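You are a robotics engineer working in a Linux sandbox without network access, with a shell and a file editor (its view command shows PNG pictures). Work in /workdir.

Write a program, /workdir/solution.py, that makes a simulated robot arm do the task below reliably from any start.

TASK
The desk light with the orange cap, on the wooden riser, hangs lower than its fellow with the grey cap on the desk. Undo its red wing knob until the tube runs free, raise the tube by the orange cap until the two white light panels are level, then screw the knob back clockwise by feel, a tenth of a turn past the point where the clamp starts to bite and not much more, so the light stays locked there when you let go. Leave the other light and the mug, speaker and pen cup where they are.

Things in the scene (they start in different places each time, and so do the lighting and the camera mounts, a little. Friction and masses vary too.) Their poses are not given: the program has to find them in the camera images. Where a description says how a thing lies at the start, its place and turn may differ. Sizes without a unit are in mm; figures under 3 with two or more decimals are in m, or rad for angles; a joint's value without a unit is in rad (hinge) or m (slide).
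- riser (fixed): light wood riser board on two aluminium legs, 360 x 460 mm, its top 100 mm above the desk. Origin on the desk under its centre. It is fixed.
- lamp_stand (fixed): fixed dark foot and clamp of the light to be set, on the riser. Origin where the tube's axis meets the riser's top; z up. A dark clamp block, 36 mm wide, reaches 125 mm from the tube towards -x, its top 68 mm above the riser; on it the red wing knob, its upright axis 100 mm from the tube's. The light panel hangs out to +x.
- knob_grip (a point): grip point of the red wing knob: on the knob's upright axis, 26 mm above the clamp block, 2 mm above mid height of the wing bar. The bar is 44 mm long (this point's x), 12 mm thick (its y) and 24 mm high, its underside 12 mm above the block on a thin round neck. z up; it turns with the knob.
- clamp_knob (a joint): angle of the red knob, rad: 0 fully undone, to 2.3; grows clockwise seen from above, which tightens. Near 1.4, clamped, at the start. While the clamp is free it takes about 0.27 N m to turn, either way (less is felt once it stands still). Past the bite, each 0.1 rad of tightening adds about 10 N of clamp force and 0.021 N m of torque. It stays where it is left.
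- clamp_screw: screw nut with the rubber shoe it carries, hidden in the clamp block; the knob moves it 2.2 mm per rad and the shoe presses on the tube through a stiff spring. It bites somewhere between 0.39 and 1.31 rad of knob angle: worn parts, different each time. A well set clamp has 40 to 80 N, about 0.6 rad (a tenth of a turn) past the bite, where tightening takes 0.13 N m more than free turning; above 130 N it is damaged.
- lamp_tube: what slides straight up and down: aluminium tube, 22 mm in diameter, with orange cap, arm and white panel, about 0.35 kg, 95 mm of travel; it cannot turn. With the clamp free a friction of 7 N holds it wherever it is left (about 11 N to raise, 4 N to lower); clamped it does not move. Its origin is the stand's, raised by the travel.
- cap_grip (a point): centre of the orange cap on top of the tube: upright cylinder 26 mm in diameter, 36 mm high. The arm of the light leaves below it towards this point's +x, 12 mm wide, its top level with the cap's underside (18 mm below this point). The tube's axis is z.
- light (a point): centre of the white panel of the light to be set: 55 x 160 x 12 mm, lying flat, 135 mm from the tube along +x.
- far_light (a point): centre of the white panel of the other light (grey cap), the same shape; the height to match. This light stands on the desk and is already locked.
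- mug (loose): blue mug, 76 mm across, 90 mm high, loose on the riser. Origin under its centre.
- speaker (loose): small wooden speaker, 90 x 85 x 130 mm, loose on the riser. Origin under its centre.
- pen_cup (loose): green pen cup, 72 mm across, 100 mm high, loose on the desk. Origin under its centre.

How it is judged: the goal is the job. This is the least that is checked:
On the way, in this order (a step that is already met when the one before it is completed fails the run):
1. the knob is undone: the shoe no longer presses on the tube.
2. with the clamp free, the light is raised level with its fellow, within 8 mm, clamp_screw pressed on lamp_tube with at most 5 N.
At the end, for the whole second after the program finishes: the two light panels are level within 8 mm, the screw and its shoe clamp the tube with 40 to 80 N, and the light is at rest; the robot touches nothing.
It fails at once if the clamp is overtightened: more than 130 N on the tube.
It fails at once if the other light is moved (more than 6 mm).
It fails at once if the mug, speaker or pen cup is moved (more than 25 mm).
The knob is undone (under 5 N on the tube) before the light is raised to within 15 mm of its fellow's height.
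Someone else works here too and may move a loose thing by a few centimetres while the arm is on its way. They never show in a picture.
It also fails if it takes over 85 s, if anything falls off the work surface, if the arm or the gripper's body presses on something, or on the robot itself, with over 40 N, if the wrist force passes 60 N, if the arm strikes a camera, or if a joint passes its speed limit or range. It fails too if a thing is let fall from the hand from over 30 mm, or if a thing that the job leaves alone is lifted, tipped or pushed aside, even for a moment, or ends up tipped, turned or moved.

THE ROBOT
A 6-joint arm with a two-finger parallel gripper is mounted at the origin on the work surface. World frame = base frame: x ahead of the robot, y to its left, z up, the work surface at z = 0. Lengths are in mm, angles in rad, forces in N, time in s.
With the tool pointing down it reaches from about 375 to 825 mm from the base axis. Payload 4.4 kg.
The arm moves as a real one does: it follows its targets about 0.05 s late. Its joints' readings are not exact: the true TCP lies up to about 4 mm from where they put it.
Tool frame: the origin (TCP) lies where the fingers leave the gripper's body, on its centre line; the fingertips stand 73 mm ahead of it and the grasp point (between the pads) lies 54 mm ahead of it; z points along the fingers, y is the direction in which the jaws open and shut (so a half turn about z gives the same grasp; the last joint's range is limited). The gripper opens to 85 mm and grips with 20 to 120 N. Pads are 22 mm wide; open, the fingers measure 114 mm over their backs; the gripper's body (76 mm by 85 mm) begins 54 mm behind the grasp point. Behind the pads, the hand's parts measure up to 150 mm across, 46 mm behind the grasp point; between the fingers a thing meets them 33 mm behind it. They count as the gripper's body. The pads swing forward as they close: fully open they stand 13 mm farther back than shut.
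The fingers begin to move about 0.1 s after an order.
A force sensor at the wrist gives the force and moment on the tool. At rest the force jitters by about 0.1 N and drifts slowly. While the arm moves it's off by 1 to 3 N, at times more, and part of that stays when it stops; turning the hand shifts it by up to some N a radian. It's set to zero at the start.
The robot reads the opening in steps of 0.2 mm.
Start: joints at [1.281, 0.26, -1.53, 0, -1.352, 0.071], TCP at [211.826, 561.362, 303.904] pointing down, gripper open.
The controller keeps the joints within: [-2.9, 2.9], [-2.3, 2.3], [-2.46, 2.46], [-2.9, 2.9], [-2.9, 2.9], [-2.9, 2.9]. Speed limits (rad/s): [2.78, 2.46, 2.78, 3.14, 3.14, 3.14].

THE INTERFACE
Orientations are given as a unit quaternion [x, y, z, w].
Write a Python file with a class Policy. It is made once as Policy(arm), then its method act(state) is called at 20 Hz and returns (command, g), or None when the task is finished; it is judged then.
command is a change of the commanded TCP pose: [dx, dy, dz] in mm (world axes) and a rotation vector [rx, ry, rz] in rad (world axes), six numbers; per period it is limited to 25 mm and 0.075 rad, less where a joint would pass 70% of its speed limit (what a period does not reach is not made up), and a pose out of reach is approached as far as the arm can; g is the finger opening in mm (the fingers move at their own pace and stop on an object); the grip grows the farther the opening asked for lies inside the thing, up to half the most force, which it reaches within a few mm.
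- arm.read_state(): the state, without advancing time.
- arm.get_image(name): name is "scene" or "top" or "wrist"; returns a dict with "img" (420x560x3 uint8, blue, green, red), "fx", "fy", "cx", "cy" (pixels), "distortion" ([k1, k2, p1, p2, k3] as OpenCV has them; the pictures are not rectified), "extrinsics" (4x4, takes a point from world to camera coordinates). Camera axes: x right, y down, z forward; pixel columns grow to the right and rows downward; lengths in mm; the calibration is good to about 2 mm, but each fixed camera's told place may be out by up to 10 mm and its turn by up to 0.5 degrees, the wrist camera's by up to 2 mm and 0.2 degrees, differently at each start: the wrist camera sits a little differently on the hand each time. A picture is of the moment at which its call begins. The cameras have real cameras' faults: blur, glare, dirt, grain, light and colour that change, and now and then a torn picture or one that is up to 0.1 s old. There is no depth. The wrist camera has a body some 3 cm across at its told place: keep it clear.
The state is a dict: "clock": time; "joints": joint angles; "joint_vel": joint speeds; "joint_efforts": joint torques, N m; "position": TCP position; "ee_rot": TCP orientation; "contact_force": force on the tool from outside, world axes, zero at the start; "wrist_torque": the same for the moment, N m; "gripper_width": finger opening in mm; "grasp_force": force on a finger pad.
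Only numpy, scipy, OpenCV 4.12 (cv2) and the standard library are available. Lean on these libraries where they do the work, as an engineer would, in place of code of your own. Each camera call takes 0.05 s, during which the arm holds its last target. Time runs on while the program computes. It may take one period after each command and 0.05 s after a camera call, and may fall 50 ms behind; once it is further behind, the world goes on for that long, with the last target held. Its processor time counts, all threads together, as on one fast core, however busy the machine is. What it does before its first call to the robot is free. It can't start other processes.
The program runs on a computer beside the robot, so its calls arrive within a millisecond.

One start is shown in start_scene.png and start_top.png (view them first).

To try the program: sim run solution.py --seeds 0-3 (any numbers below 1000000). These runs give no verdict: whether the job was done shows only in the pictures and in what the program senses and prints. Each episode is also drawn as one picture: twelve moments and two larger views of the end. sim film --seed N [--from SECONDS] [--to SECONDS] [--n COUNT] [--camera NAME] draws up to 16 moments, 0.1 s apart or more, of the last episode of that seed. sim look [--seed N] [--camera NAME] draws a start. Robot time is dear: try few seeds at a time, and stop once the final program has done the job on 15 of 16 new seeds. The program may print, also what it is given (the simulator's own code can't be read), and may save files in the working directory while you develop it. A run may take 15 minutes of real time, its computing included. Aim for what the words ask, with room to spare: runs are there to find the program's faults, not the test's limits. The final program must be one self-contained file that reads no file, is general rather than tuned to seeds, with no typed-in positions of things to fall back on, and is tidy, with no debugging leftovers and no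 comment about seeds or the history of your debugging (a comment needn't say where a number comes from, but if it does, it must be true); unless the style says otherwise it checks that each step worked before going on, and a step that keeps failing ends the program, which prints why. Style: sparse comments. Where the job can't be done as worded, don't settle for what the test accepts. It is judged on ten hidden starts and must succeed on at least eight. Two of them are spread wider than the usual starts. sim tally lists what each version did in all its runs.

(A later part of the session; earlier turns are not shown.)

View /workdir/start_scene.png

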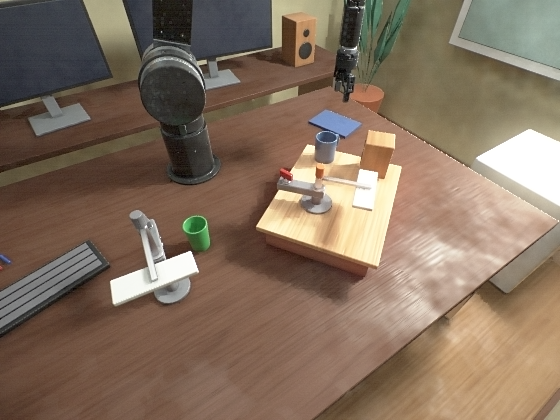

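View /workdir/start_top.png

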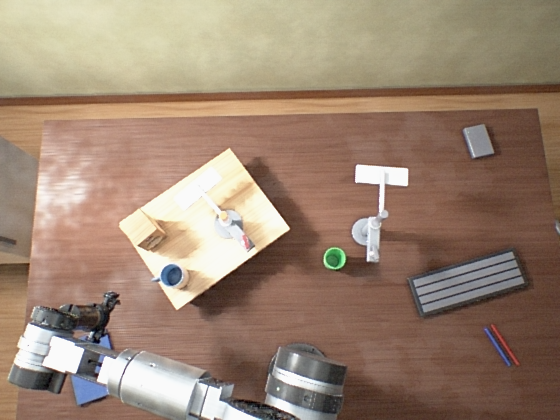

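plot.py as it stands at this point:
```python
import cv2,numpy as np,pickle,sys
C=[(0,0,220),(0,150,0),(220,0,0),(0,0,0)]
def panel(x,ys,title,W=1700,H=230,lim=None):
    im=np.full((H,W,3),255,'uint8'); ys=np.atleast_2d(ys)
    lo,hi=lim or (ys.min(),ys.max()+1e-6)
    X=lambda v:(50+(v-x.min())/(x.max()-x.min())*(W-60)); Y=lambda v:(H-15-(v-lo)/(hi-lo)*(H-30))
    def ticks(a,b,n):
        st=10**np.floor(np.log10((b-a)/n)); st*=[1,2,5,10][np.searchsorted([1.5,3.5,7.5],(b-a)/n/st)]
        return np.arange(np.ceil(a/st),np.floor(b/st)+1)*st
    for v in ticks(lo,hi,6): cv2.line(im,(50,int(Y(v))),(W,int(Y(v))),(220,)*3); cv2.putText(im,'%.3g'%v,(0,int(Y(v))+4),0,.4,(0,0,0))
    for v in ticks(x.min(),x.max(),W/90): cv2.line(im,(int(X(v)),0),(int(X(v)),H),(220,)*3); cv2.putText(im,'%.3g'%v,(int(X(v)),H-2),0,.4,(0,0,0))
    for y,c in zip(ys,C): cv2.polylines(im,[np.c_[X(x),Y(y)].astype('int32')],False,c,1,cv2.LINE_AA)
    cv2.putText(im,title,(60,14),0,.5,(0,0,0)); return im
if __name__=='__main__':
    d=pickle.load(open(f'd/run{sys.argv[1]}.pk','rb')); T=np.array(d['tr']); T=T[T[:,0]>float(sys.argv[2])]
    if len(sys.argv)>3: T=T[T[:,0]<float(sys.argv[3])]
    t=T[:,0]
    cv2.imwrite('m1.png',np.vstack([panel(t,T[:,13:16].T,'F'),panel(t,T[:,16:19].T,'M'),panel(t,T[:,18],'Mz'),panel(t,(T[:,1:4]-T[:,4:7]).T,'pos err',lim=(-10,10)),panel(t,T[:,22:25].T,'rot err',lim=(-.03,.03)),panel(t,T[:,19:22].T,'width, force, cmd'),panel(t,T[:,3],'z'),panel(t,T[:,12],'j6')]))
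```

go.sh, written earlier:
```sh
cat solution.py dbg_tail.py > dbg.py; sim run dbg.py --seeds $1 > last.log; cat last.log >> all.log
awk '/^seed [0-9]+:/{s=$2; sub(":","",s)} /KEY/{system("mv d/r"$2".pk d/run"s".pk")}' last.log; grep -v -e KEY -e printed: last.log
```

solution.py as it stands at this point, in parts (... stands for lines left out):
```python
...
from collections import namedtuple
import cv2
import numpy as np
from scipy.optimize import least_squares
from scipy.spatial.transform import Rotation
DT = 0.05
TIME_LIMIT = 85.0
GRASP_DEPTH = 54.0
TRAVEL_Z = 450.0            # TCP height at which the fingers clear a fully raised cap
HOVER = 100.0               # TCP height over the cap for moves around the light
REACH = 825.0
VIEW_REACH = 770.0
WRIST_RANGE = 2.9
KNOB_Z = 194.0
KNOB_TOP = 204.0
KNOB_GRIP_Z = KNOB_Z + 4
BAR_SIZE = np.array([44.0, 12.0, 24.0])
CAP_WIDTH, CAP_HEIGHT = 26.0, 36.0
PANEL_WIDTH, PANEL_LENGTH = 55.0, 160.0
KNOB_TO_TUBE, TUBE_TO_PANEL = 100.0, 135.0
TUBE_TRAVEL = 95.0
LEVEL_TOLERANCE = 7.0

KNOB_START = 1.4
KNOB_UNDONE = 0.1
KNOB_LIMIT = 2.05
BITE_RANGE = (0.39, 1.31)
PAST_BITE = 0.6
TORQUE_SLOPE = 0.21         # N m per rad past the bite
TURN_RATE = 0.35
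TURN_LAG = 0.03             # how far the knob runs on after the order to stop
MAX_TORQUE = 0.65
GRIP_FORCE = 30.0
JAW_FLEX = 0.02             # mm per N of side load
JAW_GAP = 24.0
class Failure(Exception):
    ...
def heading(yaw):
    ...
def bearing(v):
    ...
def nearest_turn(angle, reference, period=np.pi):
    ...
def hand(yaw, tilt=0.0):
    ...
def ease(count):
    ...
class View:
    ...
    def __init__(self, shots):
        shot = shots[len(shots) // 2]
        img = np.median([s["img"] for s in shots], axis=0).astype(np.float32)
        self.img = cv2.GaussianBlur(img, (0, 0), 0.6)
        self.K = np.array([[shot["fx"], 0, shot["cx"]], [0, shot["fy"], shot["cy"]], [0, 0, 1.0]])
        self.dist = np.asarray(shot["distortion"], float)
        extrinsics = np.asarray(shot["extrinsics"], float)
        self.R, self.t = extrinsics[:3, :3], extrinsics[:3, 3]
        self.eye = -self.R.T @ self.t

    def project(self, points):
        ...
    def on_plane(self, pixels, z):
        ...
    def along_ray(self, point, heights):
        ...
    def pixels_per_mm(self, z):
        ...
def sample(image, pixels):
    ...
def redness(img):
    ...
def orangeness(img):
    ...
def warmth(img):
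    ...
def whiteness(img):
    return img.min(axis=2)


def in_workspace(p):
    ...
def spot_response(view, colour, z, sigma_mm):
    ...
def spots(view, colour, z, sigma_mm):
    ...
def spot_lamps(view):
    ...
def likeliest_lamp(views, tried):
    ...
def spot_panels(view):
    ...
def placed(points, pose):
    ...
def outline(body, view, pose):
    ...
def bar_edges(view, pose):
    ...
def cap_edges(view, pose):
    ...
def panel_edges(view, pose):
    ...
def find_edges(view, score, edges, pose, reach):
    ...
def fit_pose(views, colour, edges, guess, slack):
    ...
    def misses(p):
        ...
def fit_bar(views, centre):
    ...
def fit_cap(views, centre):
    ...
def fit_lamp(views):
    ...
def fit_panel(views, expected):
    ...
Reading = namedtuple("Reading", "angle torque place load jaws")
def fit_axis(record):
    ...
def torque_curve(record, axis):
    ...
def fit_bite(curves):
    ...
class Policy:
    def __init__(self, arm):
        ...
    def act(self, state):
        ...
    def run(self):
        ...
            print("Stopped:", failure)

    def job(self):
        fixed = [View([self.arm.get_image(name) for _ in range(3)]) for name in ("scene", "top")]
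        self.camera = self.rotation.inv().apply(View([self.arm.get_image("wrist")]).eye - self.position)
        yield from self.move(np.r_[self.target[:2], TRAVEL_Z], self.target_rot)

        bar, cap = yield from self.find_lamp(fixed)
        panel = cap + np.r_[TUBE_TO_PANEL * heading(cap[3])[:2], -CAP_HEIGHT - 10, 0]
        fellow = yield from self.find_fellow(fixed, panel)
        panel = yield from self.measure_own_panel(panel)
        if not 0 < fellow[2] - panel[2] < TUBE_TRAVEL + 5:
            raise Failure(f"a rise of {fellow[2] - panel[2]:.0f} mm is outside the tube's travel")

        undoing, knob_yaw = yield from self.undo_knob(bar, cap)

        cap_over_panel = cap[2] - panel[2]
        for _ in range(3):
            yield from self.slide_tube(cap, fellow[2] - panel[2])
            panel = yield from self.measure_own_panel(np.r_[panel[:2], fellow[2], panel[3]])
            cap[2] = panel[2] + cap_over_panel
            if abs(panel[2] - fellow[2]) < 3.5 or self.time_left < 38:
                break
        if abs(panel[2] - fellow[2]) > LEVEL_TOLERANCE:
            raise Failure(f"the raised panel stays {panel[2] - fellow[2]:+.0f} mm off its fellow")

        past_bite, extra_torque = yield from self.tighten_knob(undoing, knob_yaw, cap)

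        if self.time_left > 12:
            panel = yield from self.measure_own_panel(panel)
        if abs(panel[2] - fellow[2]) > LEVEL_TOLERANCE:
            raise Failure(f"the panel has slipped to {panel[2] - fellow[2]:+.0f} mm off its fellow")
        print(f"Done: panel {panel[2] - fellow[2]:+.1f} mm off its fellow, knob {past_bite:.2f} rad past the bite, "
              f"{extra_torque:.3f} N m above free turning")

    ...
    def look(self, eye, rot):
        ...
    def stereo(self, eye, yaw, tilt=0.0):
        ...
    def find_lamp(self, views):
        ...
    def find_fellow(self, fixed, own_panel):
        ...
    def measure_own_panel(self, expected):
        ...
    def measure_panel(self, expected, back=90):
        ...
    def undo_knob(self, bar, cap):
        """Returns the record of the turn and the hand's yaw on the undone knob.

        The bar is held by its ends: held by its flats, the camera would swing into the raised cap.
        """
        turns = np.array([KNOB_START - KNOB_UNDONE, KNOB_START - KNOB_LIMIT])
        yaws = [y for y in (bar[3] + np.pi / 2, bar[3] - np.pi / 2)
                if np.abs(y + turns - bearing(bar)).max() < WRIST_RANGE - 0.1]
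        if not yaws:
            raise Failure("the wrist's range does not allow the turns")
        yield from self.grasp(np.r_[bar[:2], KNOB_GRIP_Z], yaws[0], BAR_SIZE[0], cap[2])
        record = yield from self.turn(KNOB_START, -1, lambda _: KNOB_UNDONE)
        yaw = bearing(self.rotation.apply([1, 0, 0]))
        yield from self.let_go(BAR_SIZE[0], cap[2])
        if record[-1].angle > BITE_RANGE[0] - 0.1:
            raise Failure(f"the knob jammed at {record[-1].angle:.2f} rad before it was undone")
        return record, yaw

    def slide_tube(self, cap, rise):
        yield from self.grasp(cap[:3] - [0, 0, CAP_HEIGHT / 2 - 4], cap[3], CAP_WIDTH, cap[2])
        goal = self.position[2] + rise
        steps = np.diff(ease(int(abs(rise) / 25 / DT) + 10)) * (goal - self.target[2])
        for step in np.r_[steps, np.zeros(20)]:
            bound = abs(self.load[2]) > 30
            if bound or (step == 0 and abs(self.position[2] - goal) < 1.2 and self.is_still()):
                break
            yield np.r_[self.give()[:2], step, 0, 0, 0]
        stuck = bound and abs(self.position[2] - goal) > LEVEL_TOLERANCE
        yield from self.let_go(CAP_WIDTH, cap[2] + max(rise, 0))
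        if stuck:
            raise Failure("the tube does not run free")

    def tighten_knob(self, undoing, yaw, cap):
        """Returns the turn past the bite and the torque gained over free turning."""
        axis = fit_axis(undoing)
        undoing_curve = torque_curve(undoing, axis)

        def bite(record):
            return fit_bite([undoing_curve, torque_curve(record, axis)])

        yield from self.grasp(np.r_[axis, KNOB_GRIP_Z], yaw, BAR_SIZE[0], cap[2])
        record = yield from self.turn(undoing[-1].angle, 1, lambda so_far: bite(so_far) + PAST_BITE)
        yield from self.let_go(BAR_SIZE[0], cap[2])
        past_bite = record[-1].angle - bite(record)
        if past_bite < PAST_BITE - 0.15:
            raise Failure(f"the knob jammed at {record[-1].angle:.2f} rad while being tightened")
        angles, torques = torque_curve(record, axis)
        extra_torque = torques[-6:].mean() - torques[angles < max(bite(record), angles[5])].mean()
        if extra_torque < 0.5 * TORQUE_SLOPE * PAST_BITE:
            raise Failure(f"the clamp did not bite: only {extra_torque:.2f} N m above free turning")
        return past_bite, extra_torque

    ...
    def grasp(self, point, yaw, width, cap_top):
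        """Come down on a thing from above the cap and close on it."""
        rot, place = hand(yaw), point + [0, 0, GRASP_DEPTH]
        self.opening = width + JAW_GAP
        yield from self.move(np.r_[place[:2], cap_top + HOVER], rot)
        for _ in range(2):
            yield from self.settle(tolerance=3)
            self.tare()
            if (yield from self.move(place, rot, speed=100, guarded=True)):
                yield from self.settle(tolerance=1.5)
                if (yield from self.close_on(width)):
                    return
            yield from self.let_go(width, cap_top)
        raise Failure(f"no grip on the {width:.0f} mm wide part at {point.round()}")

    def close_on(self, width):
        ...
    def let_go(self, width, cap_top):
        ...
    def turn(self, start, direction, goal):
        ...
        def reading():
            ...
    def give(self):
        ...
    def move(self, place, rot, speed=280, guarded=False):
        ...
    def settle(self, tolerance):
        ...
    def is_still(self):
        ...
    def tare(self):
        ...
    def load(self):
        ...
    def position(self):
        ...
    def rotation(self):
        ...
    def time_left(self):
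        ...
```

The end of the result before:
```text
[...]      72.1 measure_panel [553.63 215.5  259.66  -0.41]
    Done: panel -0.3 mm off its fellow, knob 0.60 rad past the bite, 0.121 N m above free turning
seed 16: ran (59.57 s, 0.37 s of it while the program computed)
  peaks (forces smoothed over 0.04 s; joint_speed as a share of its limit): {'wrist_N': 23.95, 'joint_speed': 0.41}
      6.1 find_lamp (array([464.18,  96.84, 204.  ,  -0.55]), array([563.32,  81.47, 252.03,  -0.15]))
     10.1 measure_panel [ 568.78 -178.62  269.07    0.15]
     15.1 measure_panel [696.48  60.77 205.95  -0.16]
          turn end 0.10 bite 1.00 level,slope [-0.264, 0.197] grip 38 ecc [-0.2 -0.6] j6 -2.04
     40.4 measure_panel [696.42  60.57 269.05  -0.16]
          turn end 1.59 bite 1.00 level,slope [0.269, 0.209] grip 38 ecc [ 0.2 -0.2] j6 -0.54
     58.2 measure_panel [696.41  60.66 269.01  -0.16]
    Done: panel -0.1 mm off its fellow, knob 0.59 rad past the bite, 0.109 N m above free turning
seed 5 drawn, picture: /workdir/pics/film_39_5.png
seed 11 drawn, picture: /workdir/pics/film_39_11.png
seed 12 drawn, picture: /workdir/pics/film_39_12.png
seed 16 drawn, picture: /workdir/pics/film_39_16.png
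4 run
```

```bash
cd /workdir; python3 plot.py 5 28 56; python3 -c "
import pickle,numpy as np
np.set_printoptions(precision=2,suppress=True,linewidth=220,threshold=100000)
for s in (5,12):
  d=pickle.load(open(f'd/run{s}.pk','rb'));T=np.array(d['tr']);ph=np.array(d['ph'])
  i=np.where(ph=='/slide_tube')[0]; e=i[np.r_[np.diff(i)>1,True]]
  for k in e[:1] if s==12 else e:
    S=T[k-6:k+24:2];print(s);print(np.c_[S[:,0],S[:,1:7],S[:,13:16],S[:,19:22]])
"
```

View /workdir/m1.png

```text
5
[[ 36.23 541.12 161.07 355.32 541.39 161.75 358.55   4.12   4.72  -9.82  25.21  39.35  24.41]
 [ 36.33 541.11 161.06 355.31 541.38 161.74 358.55   4.06   4.66  -9.61  25.21  39.35  24.41]
 [ 36.42 541.11 161.05 355.3  541.39 161.74 358.55   3.97   4.66  -9.65  25.21  39.35  24.41]
 [ 36.52 541.11 161.06 355.31 541.38 161.73 358.55   4.02   4.73  -9.91  25.21  39.35  24.41]
 [ 36.62 541.12 161.05 355.32 541.38 161.73 358.55   3.93   4.85  -9.58  25.21  39.35  50.  ]
 [ 36.73 540.79 160.88 355.38 541.38 161.73 358.55   0.01  -0.11  -0.24  31.1    0.    50.  ]
 [ 36.83 540.57 160.8  356.37 541.38 161.73 360.19   0.21  -0.72  -0.39  46.     0.    50.  ]
 [ 36.92 540.95 160.94 359.17 541.38 161.73 364.94   0.63  -0.57  -0.15  50.05   0.    50.  ]
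 [ 37.02 541.14 161.01 364.44 541.38 161.73 372.28   0.01  -0.49  -0.21  50.05   0.    50.  ]
 [ 37.12 541.39 161.13 372.48 541.38 161.73 381.41   0.68  -0.53  -0.57  50.05   0.    50.  ]
 [ 37.23 541.53 161.55 382.44 541.38 161.73 391.36   0.4   -0.51   0.66  50.05   0.    50.  ]
 [ 37.33 541.72 161.65 393.19 541.38 161.73 401.03   0.47   0.03   0.52  50.05   0.    50.  ]
 [ 37.42 541.86 161.7  403.27 541.38 161.73 409.38   0.33  -0.36   0.29  50.05   0.    50.  ]
 [ 37.52 541.96 161.75 411.62 541.38 161.73 415.5    0.75  -0.45   1.02  50.05   0.    50.  ]
 [ 37.62 542.05 161.77 417.55 541.38 161.73 418.74   0.15  -0.21   0.37  50.05   0.    50.  ]]
5
[[ 49.85 540.97 161.51 351.53 540.66 161.39 355.51  -3.73  -3.39   4.36  25.21  36.62  24.52]
 [ 49.95 540.96 161.5  351.51 540.65 161.4  355.51  -3.65  -3.48   4.23  25.21  36.62  24.52]
 [ 50.05 540.97 161.5  351.51 540.66 161.39 355.51  -3.62  -3.62   4.22  25.21  36.62  24.52]
 [ 50.15 540.97 161.5  351.51 540.65 161.4  355.51  -3.7   -3.4    4.22  25.21  36.62  24.52]
 [ 50.25 540.96 161.51 351.5  540.65 161.4  355.51  -3.6   -3.5    4.17  25.21  36.62  50.  ]
 [ 50.35 540.99 161.53 351.52 540.65 161.4  355.51   0.58   0.     0.41  31.28   0.    50.  ]
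 [ 50.45 540.97 161.54 352.06 540.65 161.4  357.07   0.46  -0.35  -0.29  46.     0.    50.  ]
 [ 50.55 540.26 161.24 353.37 540.65 161.4  361.59   0.85  -0.19  -0.87  50.05   0.    50.  ]
 [ 50.65 539.1  160.82 358.   540.65 161.4  368.63  -0.62  -0.17  -0.06  50.05   0.    50.  ]
 [ 50.75 539.87 161.11 367.29 540.65 161.4  377.5    0.68  -0.5   -0.44  50.05   0.    50.  ]
 [ 50.85 540.8  161.47 378.41 540.65 161.4  387.33   1.19  -0.68   0.71  50.05   0.    50.  ]
 [ 50.95 541.07 161.55 389.17 540.65 161.4  397.17   0.78  -0.42  -0.24  50.05   0.    50.  ]
 [ 51.05 541.05 161.53 399.08 540.65 161.4  406.04   0.21  -0.89  -0.02  50.05   0.    50.  ]
 [ 51.15 541.08 161.57 407.86 540.65 161.4  413.08  -0.04  -0.78   0.55  50.05   0.    50.  ]
 [ 51.25 541.21 161.61 414.84 540.65 161.4  417.6   -0.18  -0.57   0.54  50.05   0.    50.  ]]
12
[[ 37.58 427.93 267.66 340.23 428.1  268.22 344.39   3.47   4.91 -10.27  25.21  39.52  24.36]
 [ 37.67 427.93 267.66 340.21 428.1  268.21 344.39   3.46   5.   -10.08  25.21  39.52  24.36]
 [ 37.77 427.92 267.66 340.2  428.1  268.21 344.39   3.44   4.99  -9.97  25.21  39.52  24.36]
 [ 37.88 427.93 267.66 340.22 428.1  268.2  344.39   3.35   4.74 -10.24  25.21  39.52  24.36]
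 [ 37.98 427.93 267.66 340.22 428.1  268.2  344.39   3.31   4.8  -10.19  25.21  39.52  50.  ]
 [ 38.08 427.62 267.39 340.26 428.1  268.2  344.39  -0.45   0.33  -0.2   31.1    0.    50.  ]
 [ 38.17 427.4  267.22 341.47 428.1  268.2  346.03  -0.05   0.27  -0.06  45.82   0.    50.  ]
 [ 38.27 427.75 267.49 344.47 428.1  268.2  350.77  -0.47   0.02  -0.7   50.05   0.    50.  ]
 [ 38.38 427.96 267.64 349.96 428.1  268.2  358.1    0.17   0.96  -0.38  50.05   0.    50.  ]
 [ 38.48 428.22 267.81 358.14 428.1  268.2  367.22  -0.13   0.14   0.29  50.05   0.    50.  ]
 [ 38.58 428.44 268.   368.26 428.1  268.2  377.14  -0.58  -0.13   1.02  50.05   0.    50.  ]
 [ 38.67 428.6  268.13 379.01 428.1  268.2  386.8   -0.36   0.26   0.71  50.05   0.    50.  ]
 [ 38.77 428.72 268.22 389.11 428.1  268.2  395.14  -0.15  -0.44  -0.19  50.05   0.    50.  ]
 [ 38.88 428.72 268.41 397.42 428.1  268.2  401.25  -0.55  -0.25   0.86  50.05   0.    50.  ]
 [ 38.98 428.67 268.64 403.2  428.1  268.2  404.49   0.12   0.05   0.53  50.05   0.    50.  ]]
```

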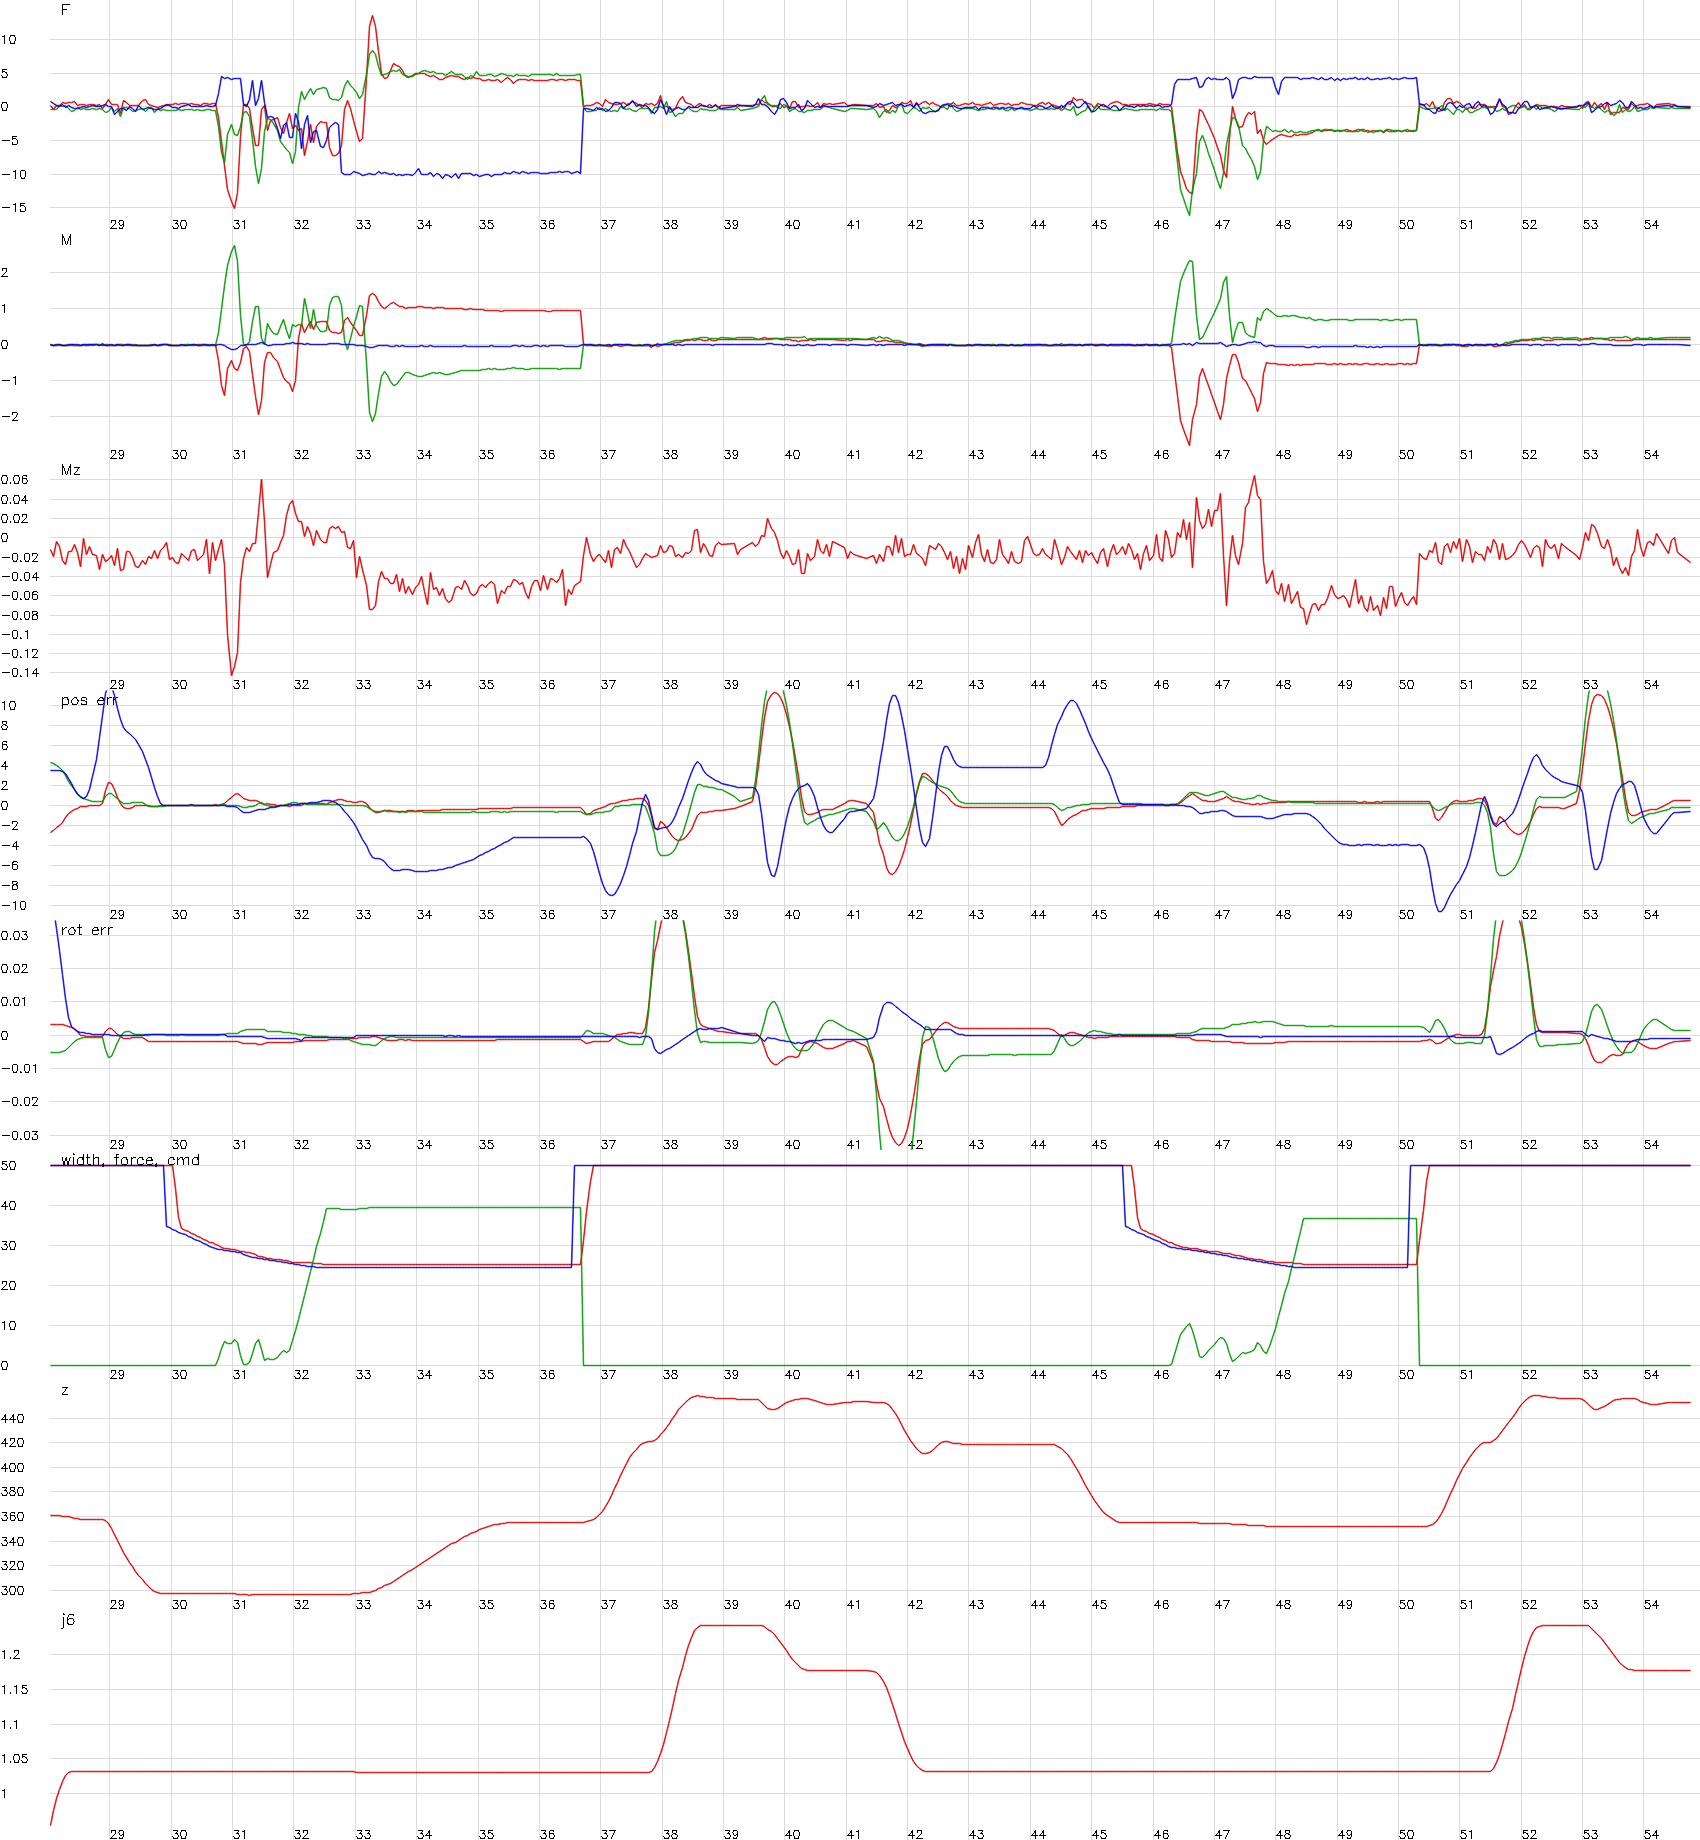

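```bash
cd /workdir; python3 - <<'E'
s=open('solution.py').read()
def between(a,b,new):
    global s
    i=s.index(a); j=s.index(b,i); s=s[:i]+new+s[j:]
def rep(a,b):
    global s
    assert s.count(a)==1,a
    s=s.replace(a,b)
between("    def slide_tube","    def tighten_knob",'''    def slide_tube(self, cap, rise):
        """Follow a smooth profile, then creep on the measured height: friction stops the arm short."""
        reached = yield from self.grasp(cap[:3] - [0, 0, CAP_HEIGHT / 2 - 4], cap[3], CAP_WIDTH, cap[2])
        goal = reached[2] + rise
        profile = list(np.diff(ease(int(abs(rise) / 28 / DT) + 10)) * (goal - self.target[2]))
        for _ in range(len(profile) + 50):
            left = goal - self.position[2]
            if abs(self.load[2]) > 30 or (not profile and abs(left) < 0.8):
                break
            step = profile.pop(0) if profile else np.clip(0.15 * left, -0.35, 0.35)
            yield np.r_[self.give()[:2], step, 0, 0, 0]
        yield from self.let_go(CAP_WIDTH, cap[2] + max(rise, 0))
        if abs(left) > LEVEL_TOLERANCE:
            raise Failure(f"the tube does not run free: it stopped {left:.0f} mm short")

''')
rep('''"""Come down on a thing from above the cap and close on it."""''','''"""Come down on a thing from above the cap and close on it; returns where the hand stood before closing."""''')
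rep("""                if (yield from self.close_on(width)):
                    return
""","""                reached = self.position
                if (yield from self.close_on(width)):
                    return reached
""")
rep("self.settle(tolerance=3)","self.settle(tolerance=6)")
rep("""
        cap_over_panel =""","""        axis = fit_axis(undoing)
        cap[:2] += axis - bar[:2]       # the camera's error is the same for knob and cap

        cap_over_panel =""")
rep("tighten_knob(undoing, knob_yaw, cap)","tighten_knob(axis, knob_yaw, undoing, cap)")
rep("def tighten_knob(self, undoing, yaw, cap)","def tighten_knob(self, axis, yaw, undoing, cap)")
rep("""        axis = fit_axis(undoing)
        undoing_curve""","""        undoing_curve""")
rep("< 3.5 or self.time_left < 38","< 4 or self.time_left < 36")
open('solution.py','w').write(s)
E
sh go.sh 5,12,1,2
```

```text
seed 5: ran (57.68 s, 0.43 s of it while the program computed)
  peaks (forces smoothed over 0.04 s; joint_speed as a share of its limit): {'wrist_N': 23.61, 'joint_speed': 0.42}
      5.6 find_lamp (array([463.47, 224.67, 204.  ,  -1.08]), array([542.61, 162.77, 257.01,  -0.66]))
      9.2 measure_panel [ 647.4  -249.27  274.96   -0.22]
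     13.5 measure_panel [648.48  78.33 212.81  -0.66]
          turn end 0.10 bite 0.54 level,slope [-0.26, 0.201] grip 36 ecc [-2.5 -1.3] j6 -1.25
     39.0 measure_panel [648.59  78.21 275.65  -0.66]
          turn end 1.12 bite 0.51 level,slope [0.282, 0.207] grip 36 ecc [ 0.2 -0.8] j6 -0.23
     56.3 measure_panel [648.59  78.14 275.61  -0.66]
    Done: panel +0.7 mm off its fellow, knob 0.60 rad past the bite, 0.115 N m above free turning
seed 12: ran (59.47 s, 0.37 s of it while the program computed)
  peaks (forces smoothed over 0.04 s; joint_speed as a share of its limit): {'wrist_N': 20.45, 'joint_speed': 0.43}
      5.2 find_lamp (array([337.02, 308.73, 204.  ,  -0.77]), array([428.98, 269.33, 258.82,  -0.4 ]))
     10.3 measure_panel [ 694.41 -386.31  260.04    0.03]
     15.9 measure_panel [553.68 215.55 214.03  -0.41]
          turn end 0.10 bite 0.47 level,slope [-0.267, 0.209] grip 37 ecc [-1.2 -1.3] j6 -1.26
     41.4 measure_panel [553.64 215.53 259.42  -0.41]
          turn end 1.07 bite 0.46 level,slope [0.271, 0.213] grip 36 ecc [ 0.1 -0.2] j6 -0.29
     58.1 measure_panel [553.64 215.49 259.41  -0.41]
    Done: panel -0.6 mm off its fellow, knob 0.60 rad past the bite, 0.115 N m above free turning
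seed 1: ran (58.42 s, 0.37 s of it while the program computed)
  peaks (forces smoothed over 0.04 s; joint_speed as a share of its limit): {'wrist_N': 20.91, 'joint_speed': 0.41}
      6.2 find_lamp (array([480.58,  67.62, 204.  ,  -0.5 ]), array([581.35,  62.76, 248.71,  -0.05]))
     10.8 measure_panel [ 681.35 -424.19  249.77    0.03]
     15.4 measure_panel [716.6   56.39 203.03  -0.05]
          turn end 0.10 bite 0.62 level,slope [-0.267, 0.218] grip 37 ecc [-0.7 -1.5] j6 -2.15
     40.4 measure_panel [716.45  56.35 249.79  -0.05]
          turn end 1.21 bite 0.62 level,slope [0.272, 0.214] grip 38 ecc [ 0.2 -0.4] j6 -1.05
     57.0 measure_panel [716.61  56.38 249.74  -0.05]
    Done: panel -0.0 mm off its fellow, knob 0.60 rad past the bite, 0.112 N m above free turning
seed 2: ran (56.68 s, 0.38 s of it while the program computed)
  peaks (forces smoothed over 0.04 s; joint_speed as a share of its limit): {'wrist_N': 19.51, 'joint_speed': 0.43}
      5.7 find_lamp (array([406.05, 156.87, 204.  ,  -1.14]), array([477.54,  86.29, 254.77,  -0.78]))
      9.4 measure_panel [ 681.33 -351.04  247.81   -0.28]
     14.1 measure_panel [573.54  -7.09 209.1   -0.78]
          turn end 0.11 bite 0.45 level,slope [-0.271, 0.207] grip 37 ecc [0.5 0.2] j6 -1.25
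     38.6 measure_panel [573.38  -7.16 248.45  -0.78]
          turn end 1.06 bite 0.49 level,slope [0.271, 0.217] grip 37 ecc [ 0.  -0.3] j6 -0.29
     55.3 measure_panel [573.41  -7.19 248.4   -0.78]
    Done: panel +0.6 mm off its fellow, knob 0.59 rad past the bite, 0.114 N m above free turning
seed 1 drawn, picture: /workdir/pics/film_43_1.png
seed 2 drawn, picture: /workdir/pics/film_43_2.png
seed 5 drawn, picture: /workdir/pics/film_43_5.png
seed 12 drawn, picture: /workdir/pics/film_43_12.png
4 run
```

```bash
cd /workdir; sed -e 's/for y in (bar\[3\] + np.pi \/ 2, bar\[3\] - np.pi \/ 2)/for y in (bar[3] - np.pi \/ 2,)/' -e 's/self.find_lamp(fixed)/self.find_lamp([])/' solution.py > f.py; cat f.py dbg_tail.py > forced.py; sim run forced.py --seeds 9 | tee last.log; sim film --seed 9 --from 23 --to 50 --n 16 --camera wrist
```

```text
seed 9: ran (20.76 s, 0.26 s of it while the program computed)
  peaks (forces smoothed over 0.04 s; joint_speed as a share of its limit): {'wrist_N': 1.08, 'joint_speed': 0.29}
  printed:
      8.9 find_lamp (array([409.08, 254.64, 204.  ,  -0.14]), array([506.31, 284.97, 253.72,   0.3 ]))
     13.7 measure_panel [ 613.74 -409.29  277.88   -0.35]
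     19.4 measure_panel [633.6  325.36 208.06   0.31]
    Stopped: the wrist's range does not allow the turns
    KEY 73877
seed 9 drawn, picture: /workdir/pics/film_44_9.png
1 run
picture: /workdir/pics/part_2_9.png
```

```bash
cd /workdir; sim run forced.py --seeds 10 | tee last.log; sim film --seed 10 --from 24 --to 54 --n 16 --camera wrist
```

```text
seed 10: ran (60.77 s, 0.42 s of it while the program computed)
  peaks (forces smoothed over 0.04 s; joint_speed as a share of its limit): {'wrist_N': 25.74, 'joint_speed': 0.43}
  printed:
      8.7 find_lamp (array([477.86,  49.99, 204.  ,  -0.17]), array([574.46,  75.04, 252.15,   0.25]))
     13.4 measure_panel [ 637.7  -399.26  255.24   -0.13]
     17.5 measure_panel [704.86 109.58 207.     0.26]
          turn end 0.11 bite 1.05 level,slope [-0.271, 0.196] grip 39 ecc [-0.3 -2. ] j6 0.65
     42.2 measure_panel [704.75 109.52 254.49   0.26]
          turn end 1.63 bite 1.03 level,slope [0.273, 0.203] grip 35 ecc [ 0.1 -0.1] j6 2.16
     59.4 measure_panel [704.87 109.55 254.49   0.26]
    Done: panel -0.8 mm off its fellow, knob 0.59 rad past the bite, 0.107 N m above free turning
    KEY 29995
seed 10 drawn, picture: /workdir/pics/film_45_10.png
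1 run
picture: /workdir/pics/part_3_10.png
```

View /workdir/pics/part_3_10.png

```bash
cd /workdir; mv d/r29995.pk d/run10.pk; cat > deg.py <<'E'
import pickle,sys,solution as S
from solution import *
np.set_printoptions(precision=1,suppress=True,linewidth=220)
rng=np.random.default_rng(0)
def deg(im,k):
    x=im['img'].astype('f4'); x=x*150/np.percentile(x[:240],97)
    if k=='bright': x=x*2.2
    if k=='blown': x=x*3+30
    if k=='dark': x=x*.25+rng.normal(0,3,x.shape)
    if k=='haze': x=x*.5+130
    if k=='noise': x=x+rng.normal(0,16,x.shape)
    if k=='blur': x=cv2.GaussianBlur(x,(0,0),1.8)
    if k=='blue': x=x*[1.35,1,.75]
    if k=='warm': x=x*[.7,1,1.3]
    return dict(im,img=np.clip(x,0,255).astype('u1'))
for s in sys.argv[1:]:
    W=[i for n,i in pickle.load(open(f'd/run{s}.pk','rb'))['img'] if n=='wrist'][1:]
    G=[W[i:i+3] for i in range(0,len(W),3)]
    eye=lambda g:np.linalg.inv(g[1]['extrinsics'])[:3,3]
    G=[g for i,g in enumerate(G) if i==len(G)-1 or np.linalg.norm(eye(g)-eye(G[i+1]))>20][:6]
    out=[]
    for k in ('','bright','blown','dark','haze','noise','blur','blue','warm'):
        V=[View([deg(i,k) for i in g]) for g in G]
        L=fit_lamp(V[:2])
        if k=='':
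            L0=L;cap=L[1];e=cap + np.r_[135*heading(cap[3])[:2],-46,0];f=spot_panels(V[2])[0][1]+[15,-10,15,0]
        n,ff=fit_panel(V[4:6],e),fit_panel(V[2:4],f)
        if k=='': n0,f0=n,ff;continue
        out.append(f"{k}:"+('X' if L is None else '%.0f'%np.abs(np.array(L)-L0)[:,:3].max())+'/'+('X' if n is None else '%.1f'%(n-n0)[2])+'/'+('X' if ff is None else '%.1f'%(ff-f0)[2]))
    print(s,*out)
E
python3 deg.py 1 2 5 8 11 12 13 16
```

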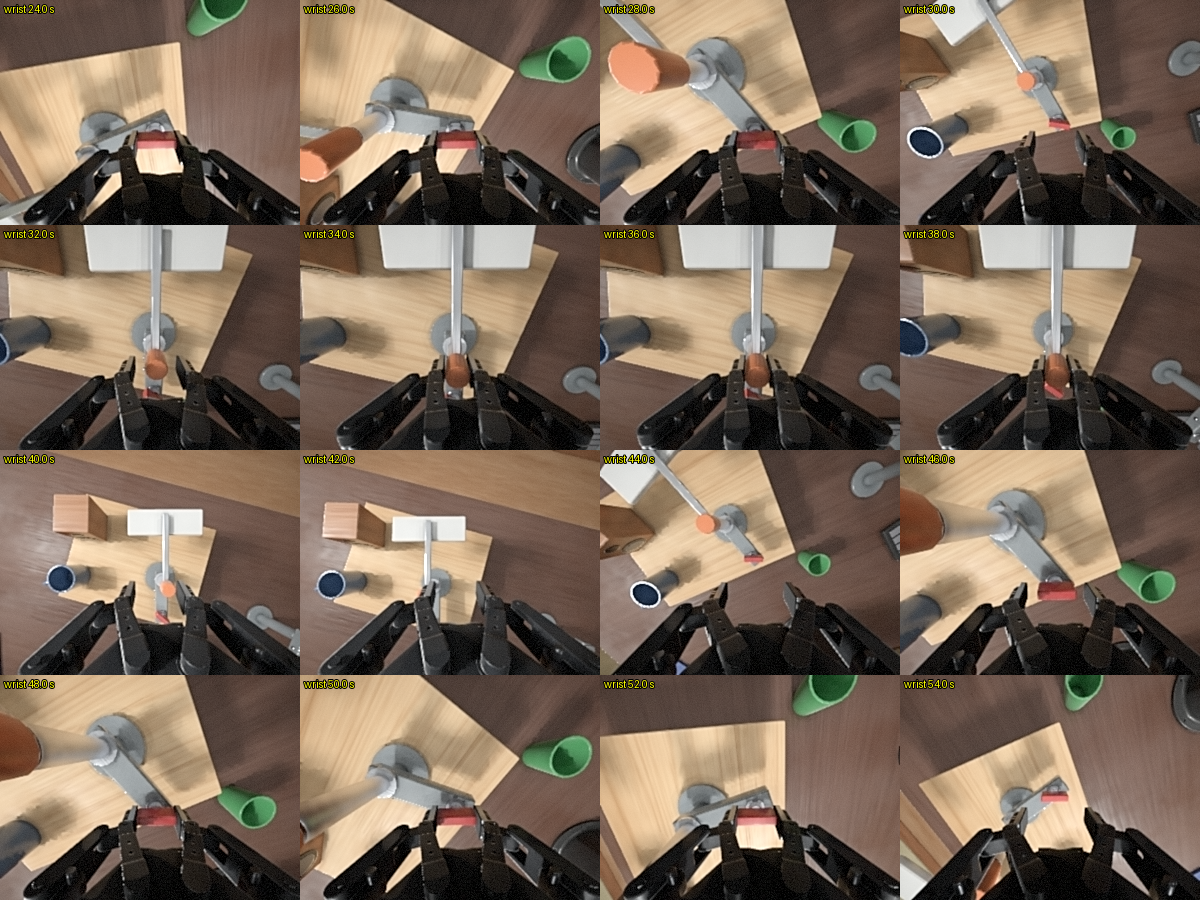

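```text
1 bright:5/0.4/0.2 blown:X/X/1.3 dark:0/0.1/-0.0 haze:0/-0.0/-0.0 noise:0/-0.0/-0.0 blur:0/-0.1/-0.1 blue:1/X/0.4 warm:X/0.0/0.0
2 bright:2/0.4/0.8 blown:X/X/1.3 dark:2/-0.1/-0.0 haze:0/-0.0/-0.0 noise:0/-0.3/-0.0 blur:0/0.1/0.2 blue:0/-0.4/0.3 warm:0/-0.0/0.0
5 bright:1/0.3/0.2 blown:X/X/0.9 dark:1/-0.1/-0.0 haze:0/0.0/0.0 noise:0/0.0/0.1 blur:0/0.2/0.2 blue:0/0.5/0.3 warm:X/0.0/0.0
8 bright:0/0.5/0.5 blown:X/1.2/1.2 dark:0/0.1/0.0 haze:0/-0.0/-0.0 noise:3/0.0/-0.1 blur:1/0.2/0.0 blue:0/0.2/0.6 warm:0/-0.0/0.0
11 bright:0/0.4/0.5 blown:X/X/1.4 dark:1/0.1/-0.1 haze:0/-0.0/0.0 noise:1/0.0/-0.0 blur:1/0.1/-0.1 blue:0/X/0.4 warm:1/0.0/0.0
12 bright:1/0.6/0.7 blown:X/1.5/1.7 dark:0/0.0/-0.0 haze:0/0.0/0.0 noise:1/-0.0/-0.1 blur:1/0.1/0.1 blue:0/0.3/0.3 warm:0/-0.0/0.0
13 bright:1/0.5/0.4 blown:X/X/1.0 dark:1/-0.0/-0.2 haze:0/0.0/0.0 noise:0/-0.1/0.0 blur:1/0.1/-0.1 blue:0/0.4/0.4 warm:0/0.0/0.0
16 bright:2/0.6/2.1 blown:X/1.7/X dark:0/0.1/0.2 haze:0/-0.0/0.0 noise:1/0.1/0.2 blur:1/0.1/0.4 blue:0/-0.1/1.1 warm:X/-0.0/0.2
```

```bash
cd /workdir; cp solution.py v1.py; python3 - <<'E'
s=open('solution.py').read()
s=s.replace("""        self.img = cv2.GaussianBlur(img, (0, 0), 0.6)
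""","""        mean = img.mean(axis=(0, 1)) + 1
        self.img = cv2.GaussianBlur(img * np.float32(WOOD_TINT * mean[1] / mean), (0, 0), 0.6)
""")
s=s.replace("""LEVEL_TOLERANCE = 7.0
""","""LEVEL_TOLERANCE = 7.0
WOOD_TINT = np.array([0.88, 1.0, 1.25])     # pictures, mostly of wood, are balanced to this mean colour (BGR)
""")
s=s.replace("    return img.min(axis=2)\n","    return np.ascontiguousarray(img[..., 0])\n")
open('solution.py','w').write(s)
E
python3 - <<'E'
import pickle,numpy as np
for s in (1,2,5,8,11,12,13,16):
    I=pickle.load(open(f'/workdir/d/run{s}.pk','rb'))['img']
    print(s,[(m/m[1]).round(2)[[0,2]].tolist() for m in (I[k][1]['img'].mean((0,1)) for k in (0,3,8,14))])
E
python3 deg.py 1 2 5 8 11 12 13 16; cat > co.py <<'E'
import pickle,numpy as np,v1,solution
np.set_printoptions(precision=0,suppress=True,linewidth=220)
for s in range(20):
    d=pickle.load(open(f'd/s{s}.pk','rb'));o=[]
    for m in (v1,solution):
        V=[m.View(d[n]) for n in d]
        o+=[[ (lambda p:None if p is None else p[:2].round().astype(int).tolist())(m.likeliest_lamp(v,[])) for v in (V,V[:1],V[1:])],[[(n,int(p[1])) for n,p in m.spot_panels(v)[:2]] for v in V],'|']
    print(s,*o)
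E
python3 co.py
```

```text
1 [[0.89, 1.09], [0.94, 1.07], [0.82, 1.31], [0.83, 1.26]]
2 [[0.86, 1.13], [0.84, 1.2], [0.84, 1.26], [0.86, 1.23]]
5 [[0.83, 1.19], [0.97, 1.07], [0.81, 1.45], [0.82, 1.44]]
8 [[0.93, 1.18], [0.82, 1.38], [0.85, 1.4], [0.87, 1.38]]
11 [[0.86, 1.2], [0.96, 1.05], [0.82, 1.23], [0.81, 1.24]]
12 [[0.9, 1.14], [0.89, 1.18], [0.87, 1.29], [0.86, 1.32]]
13 [[0.88, 1.2], [0.92, 1.12], [0.83, 1.35], [0.83, 1.35]]
16 [[0.92, 1.15], [0.86, 1.24], [0.88, 1.32], [0.88, 1.3]]
1 bright:4/0.4/0.2 blown:X/X/1.3 dark:0/0.1/-0.0 haze:0/-0.0/-0.0 noise:1/-0.0/-0.0 blur:1/-0.1/-0.1 blue:0/0.0/0.0 warm:0/0.0/0.0
2 bright:1/0.4/0.8 blown:X/X/1.3 dark:2/-0.1/-0.0 haze:0/-0.0/-0.0 noise:0/-0.3/-0.0 blur:0/0.1/0.2 blue:0/-0.0/-0.0 warm:0/-0.0/0.0
5 bright:1/0.3/0.2 blown:69/X/0.9 dark:1/-0.0/-0.0 haze:0/0.0/0.0 noise:0/-0.0/0.1 blur:0/0.2/0.2 blue:0/0.0/0.0 warm:0/0.0/0.0
8 bright:0/0.5/0.5 blown:X/1.2/1.2 dark:1/0.0/0.0 haze:0/-0.0/-0.0 noise:4/0.0/-0.1 blur:1/0.2/0.0 blue:0/0.0/0.0 warm:0/-0.0/0.0
11 bright:0/0.4/0.5 blown:X/X/1.4 dark:1/0.1/-0.1 haze:1/-0.0/0.0 noise:1/0.0/-0.1 blur:1/0.1/-0.1 blue:0/-0.0/0.0 warm:0/0.0/0.0
12 bright:1/0.6/0.7 blown:X/1.5/1.7 dark:0/-0.0/-0.0 haze:0/0.0/0.0 noise:1/-0.0/-0.1 blur:1/0.1/0.1 blue:0/-0.0/0.0 warm:0/-0.0/0.0
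13 bright:1/0.5/0.4 blown:X/X/1.0 dark:1/-0.0/-0.2 haze:0/0.0/0.0 noise:0/-0.1/0.0 blur:1/0.1/-0.1 blue:0/0.0/-0.0 warm:0/0.0/0.0
16 bright:2/0.6/2.1 blown:X/1.7/X dark:0/0.0/-0.3 haze:0/-0.0/0.0 noise:1/-0.0/-0.1 blur:1/0.1/0.2 blue:0/-0.0/-0.0 warm:0/-0.0/-0.0
0 [[484, 200], [484, 200], [511, 192]] [[(16, -254), (1, -453)], [(17, -252), (6, 188)]] | [[488, 199], [488, 199], [511, 192]] [[(17, -254), (2, 157)], [(17, -252), (6, 187)]] |
1 [[536, 57], [536, 57], [519, 79]] [[(10, -416), (4, 14)], [(10, -397), (5, 71)]] | [[536, 60], [536, 60], [519, 79]] [[(8, -416), (4, 14)], [(12, -397), (7, 71)]] |
2 [[436, 131], [436, 131], [449, 123]] [[(15, -333), (3, -21)], [(12, -341), (3, -1)]] | [[436, 131], [436, 131], [449, 126]] [[(15, -333), (2, -21)], [(12, -340), (4, -1)]] |
3 [[514, 248], [514, 248], [518, 238]] [[(14, -282), (1, -452)], [(15, -289)]] | [[515, 248], [515, 248], [518, 238]] [[(14, -282)], [(16, -289), (1, 170)]] |
4 [[515, 89], [515, 89], [530, 87]] [[(9, -246), (1, 14)], [(19, -238), (5, 39)]] | [[517, 88], [517, 88], [531, 87]] [[(9, -246), (2, 14)], [(18, -238), (5, 38)]] |
5 [[490, 197], [490, 197], [494, 194]] [[(7, -248), (4, 47)], [(17, -245)]] | [[488, 202], [488, 202], [499, 192]] [[(8, -248), (4, 47)], [(16, -244)]] |
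6 [[478, 223], [478, 223], [480, 219]] [[(14, -265), (1, 51)], [(15, -265), (7, 199)]] | [[478, 223], [478, 223], [483, 219]] [[(14, -265), (1, 51)], [(16, -264), (8, 200)]] |
7 [[418, 229], [418, 229], [437, 211]] [[(4, -416), (2, 143)], [(15, -421), (5, 174)]] | [[418, 228], [418, 228], [439, 212]] [[(4, -416), (3, 143)], [(15, -421), (6, 174)]] |
8 [[522, 152], [522, 152], [512, 154]] [[(9, -350), (1, -450)], [(6, -359), (3, 173)]] | [[522, 152], [522, 152], [513, 153]] [[(7, -350), (3, -450)], [(5, -358), (3, 173)]] |
9 [[447, 274], [447, 274], [377, -489]] [[(5, -402), (1, 272)], [(15, -402)]] | [[447, 274], [447, 274], [377, -489]] [[(5, -401), (1, 272)], [(15, -402)]] |
10 [[524, 73], [524, 73], [526, 65]] [[(6, -383), (1, 85)], [(18, -385), (6, 111)]] | [[524, 73], [524, 73], [525, 67]] [[(5, -383), (2, 85)], [(17, -385), (6, 112)]] |
11 [[374, 289], [374, 289], [633, -396]] [[(7, -278), (1, -447)], [(6, -270)]] | [[373, 290], [373, 290], [130, 608]] [[(7, -278), (1, -447)], [(5, -270)]] |
12 [[390, 279], [390, 279], [650, -382]] [[(6, -376), (3, 166)], [(16, -370), (3, 218)]] | [[390, 280], [390, 280], [374, 294]] [[(4, -376), (3, 166)], [(15, -369), (3, 218)]] |
13 [[540, 314], [212, 712], [540, 314]] [[(12, -152), (3, 146)], [(13, -146), (6, 194)]] | [[184, 676], [205, 719], [540, 314]] [[(12, -152), (3, 146)], [(14, -147), (7, 194)]] |
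14 [[485, 210], [485, 210], [491, 213]] [[(3, -429), (2, 177)], [(14, -427), (5, 222)]] | [[490, 208], [490, 208], [491, 212]] [[(3, -429), (2, 177)], [(15, -427), (6, 222)]] |
15 [[438, 145], [438, 145], [439, 145]] [[(10, -323), (4, 20)], [(19, -314), (5, 63)]] | [[439, 146], [439, 146], [441, 145]] [[(8, -323), (4, 20)], [(20, -314), (5, 63)]] |
16 [[519, 95], [519, 95], [501, -113]] [[(12, -170), (7, 32)], [(15, -183), (3, 53)]] | [[519, 96], [519, 96], [500, -114]] [[(11, -170), (8, 31)], [(15, -183), (3, 53)]] |
17 [[493, 125], [493, 125], [475, 135]] [[(5, -386)], [(14, -376), (5, 164)]] | [[492, 127], [492, 127], [475, 136]] [[(5, -386)], [(15, -376), (6, 164)]] |
18 [[456, 238], [456, 238], [190, 645]] [[(6, -232), (1, -437)], [(14, -225)]] | [[201, 670], [456, 238], [190, 648]] [[(7, -232), (1, -437)], [(13, -225)]] |
19 [[474, 117], [474, 117], [503, 119]] [[(10, -283), (3, 95)], [(14, -273), (10, 135)]] | [[473, 115], [473, 115], [503, 119]] [[(10, -283), (3, 95)], [(14, -273), (11, 135)]] |
```

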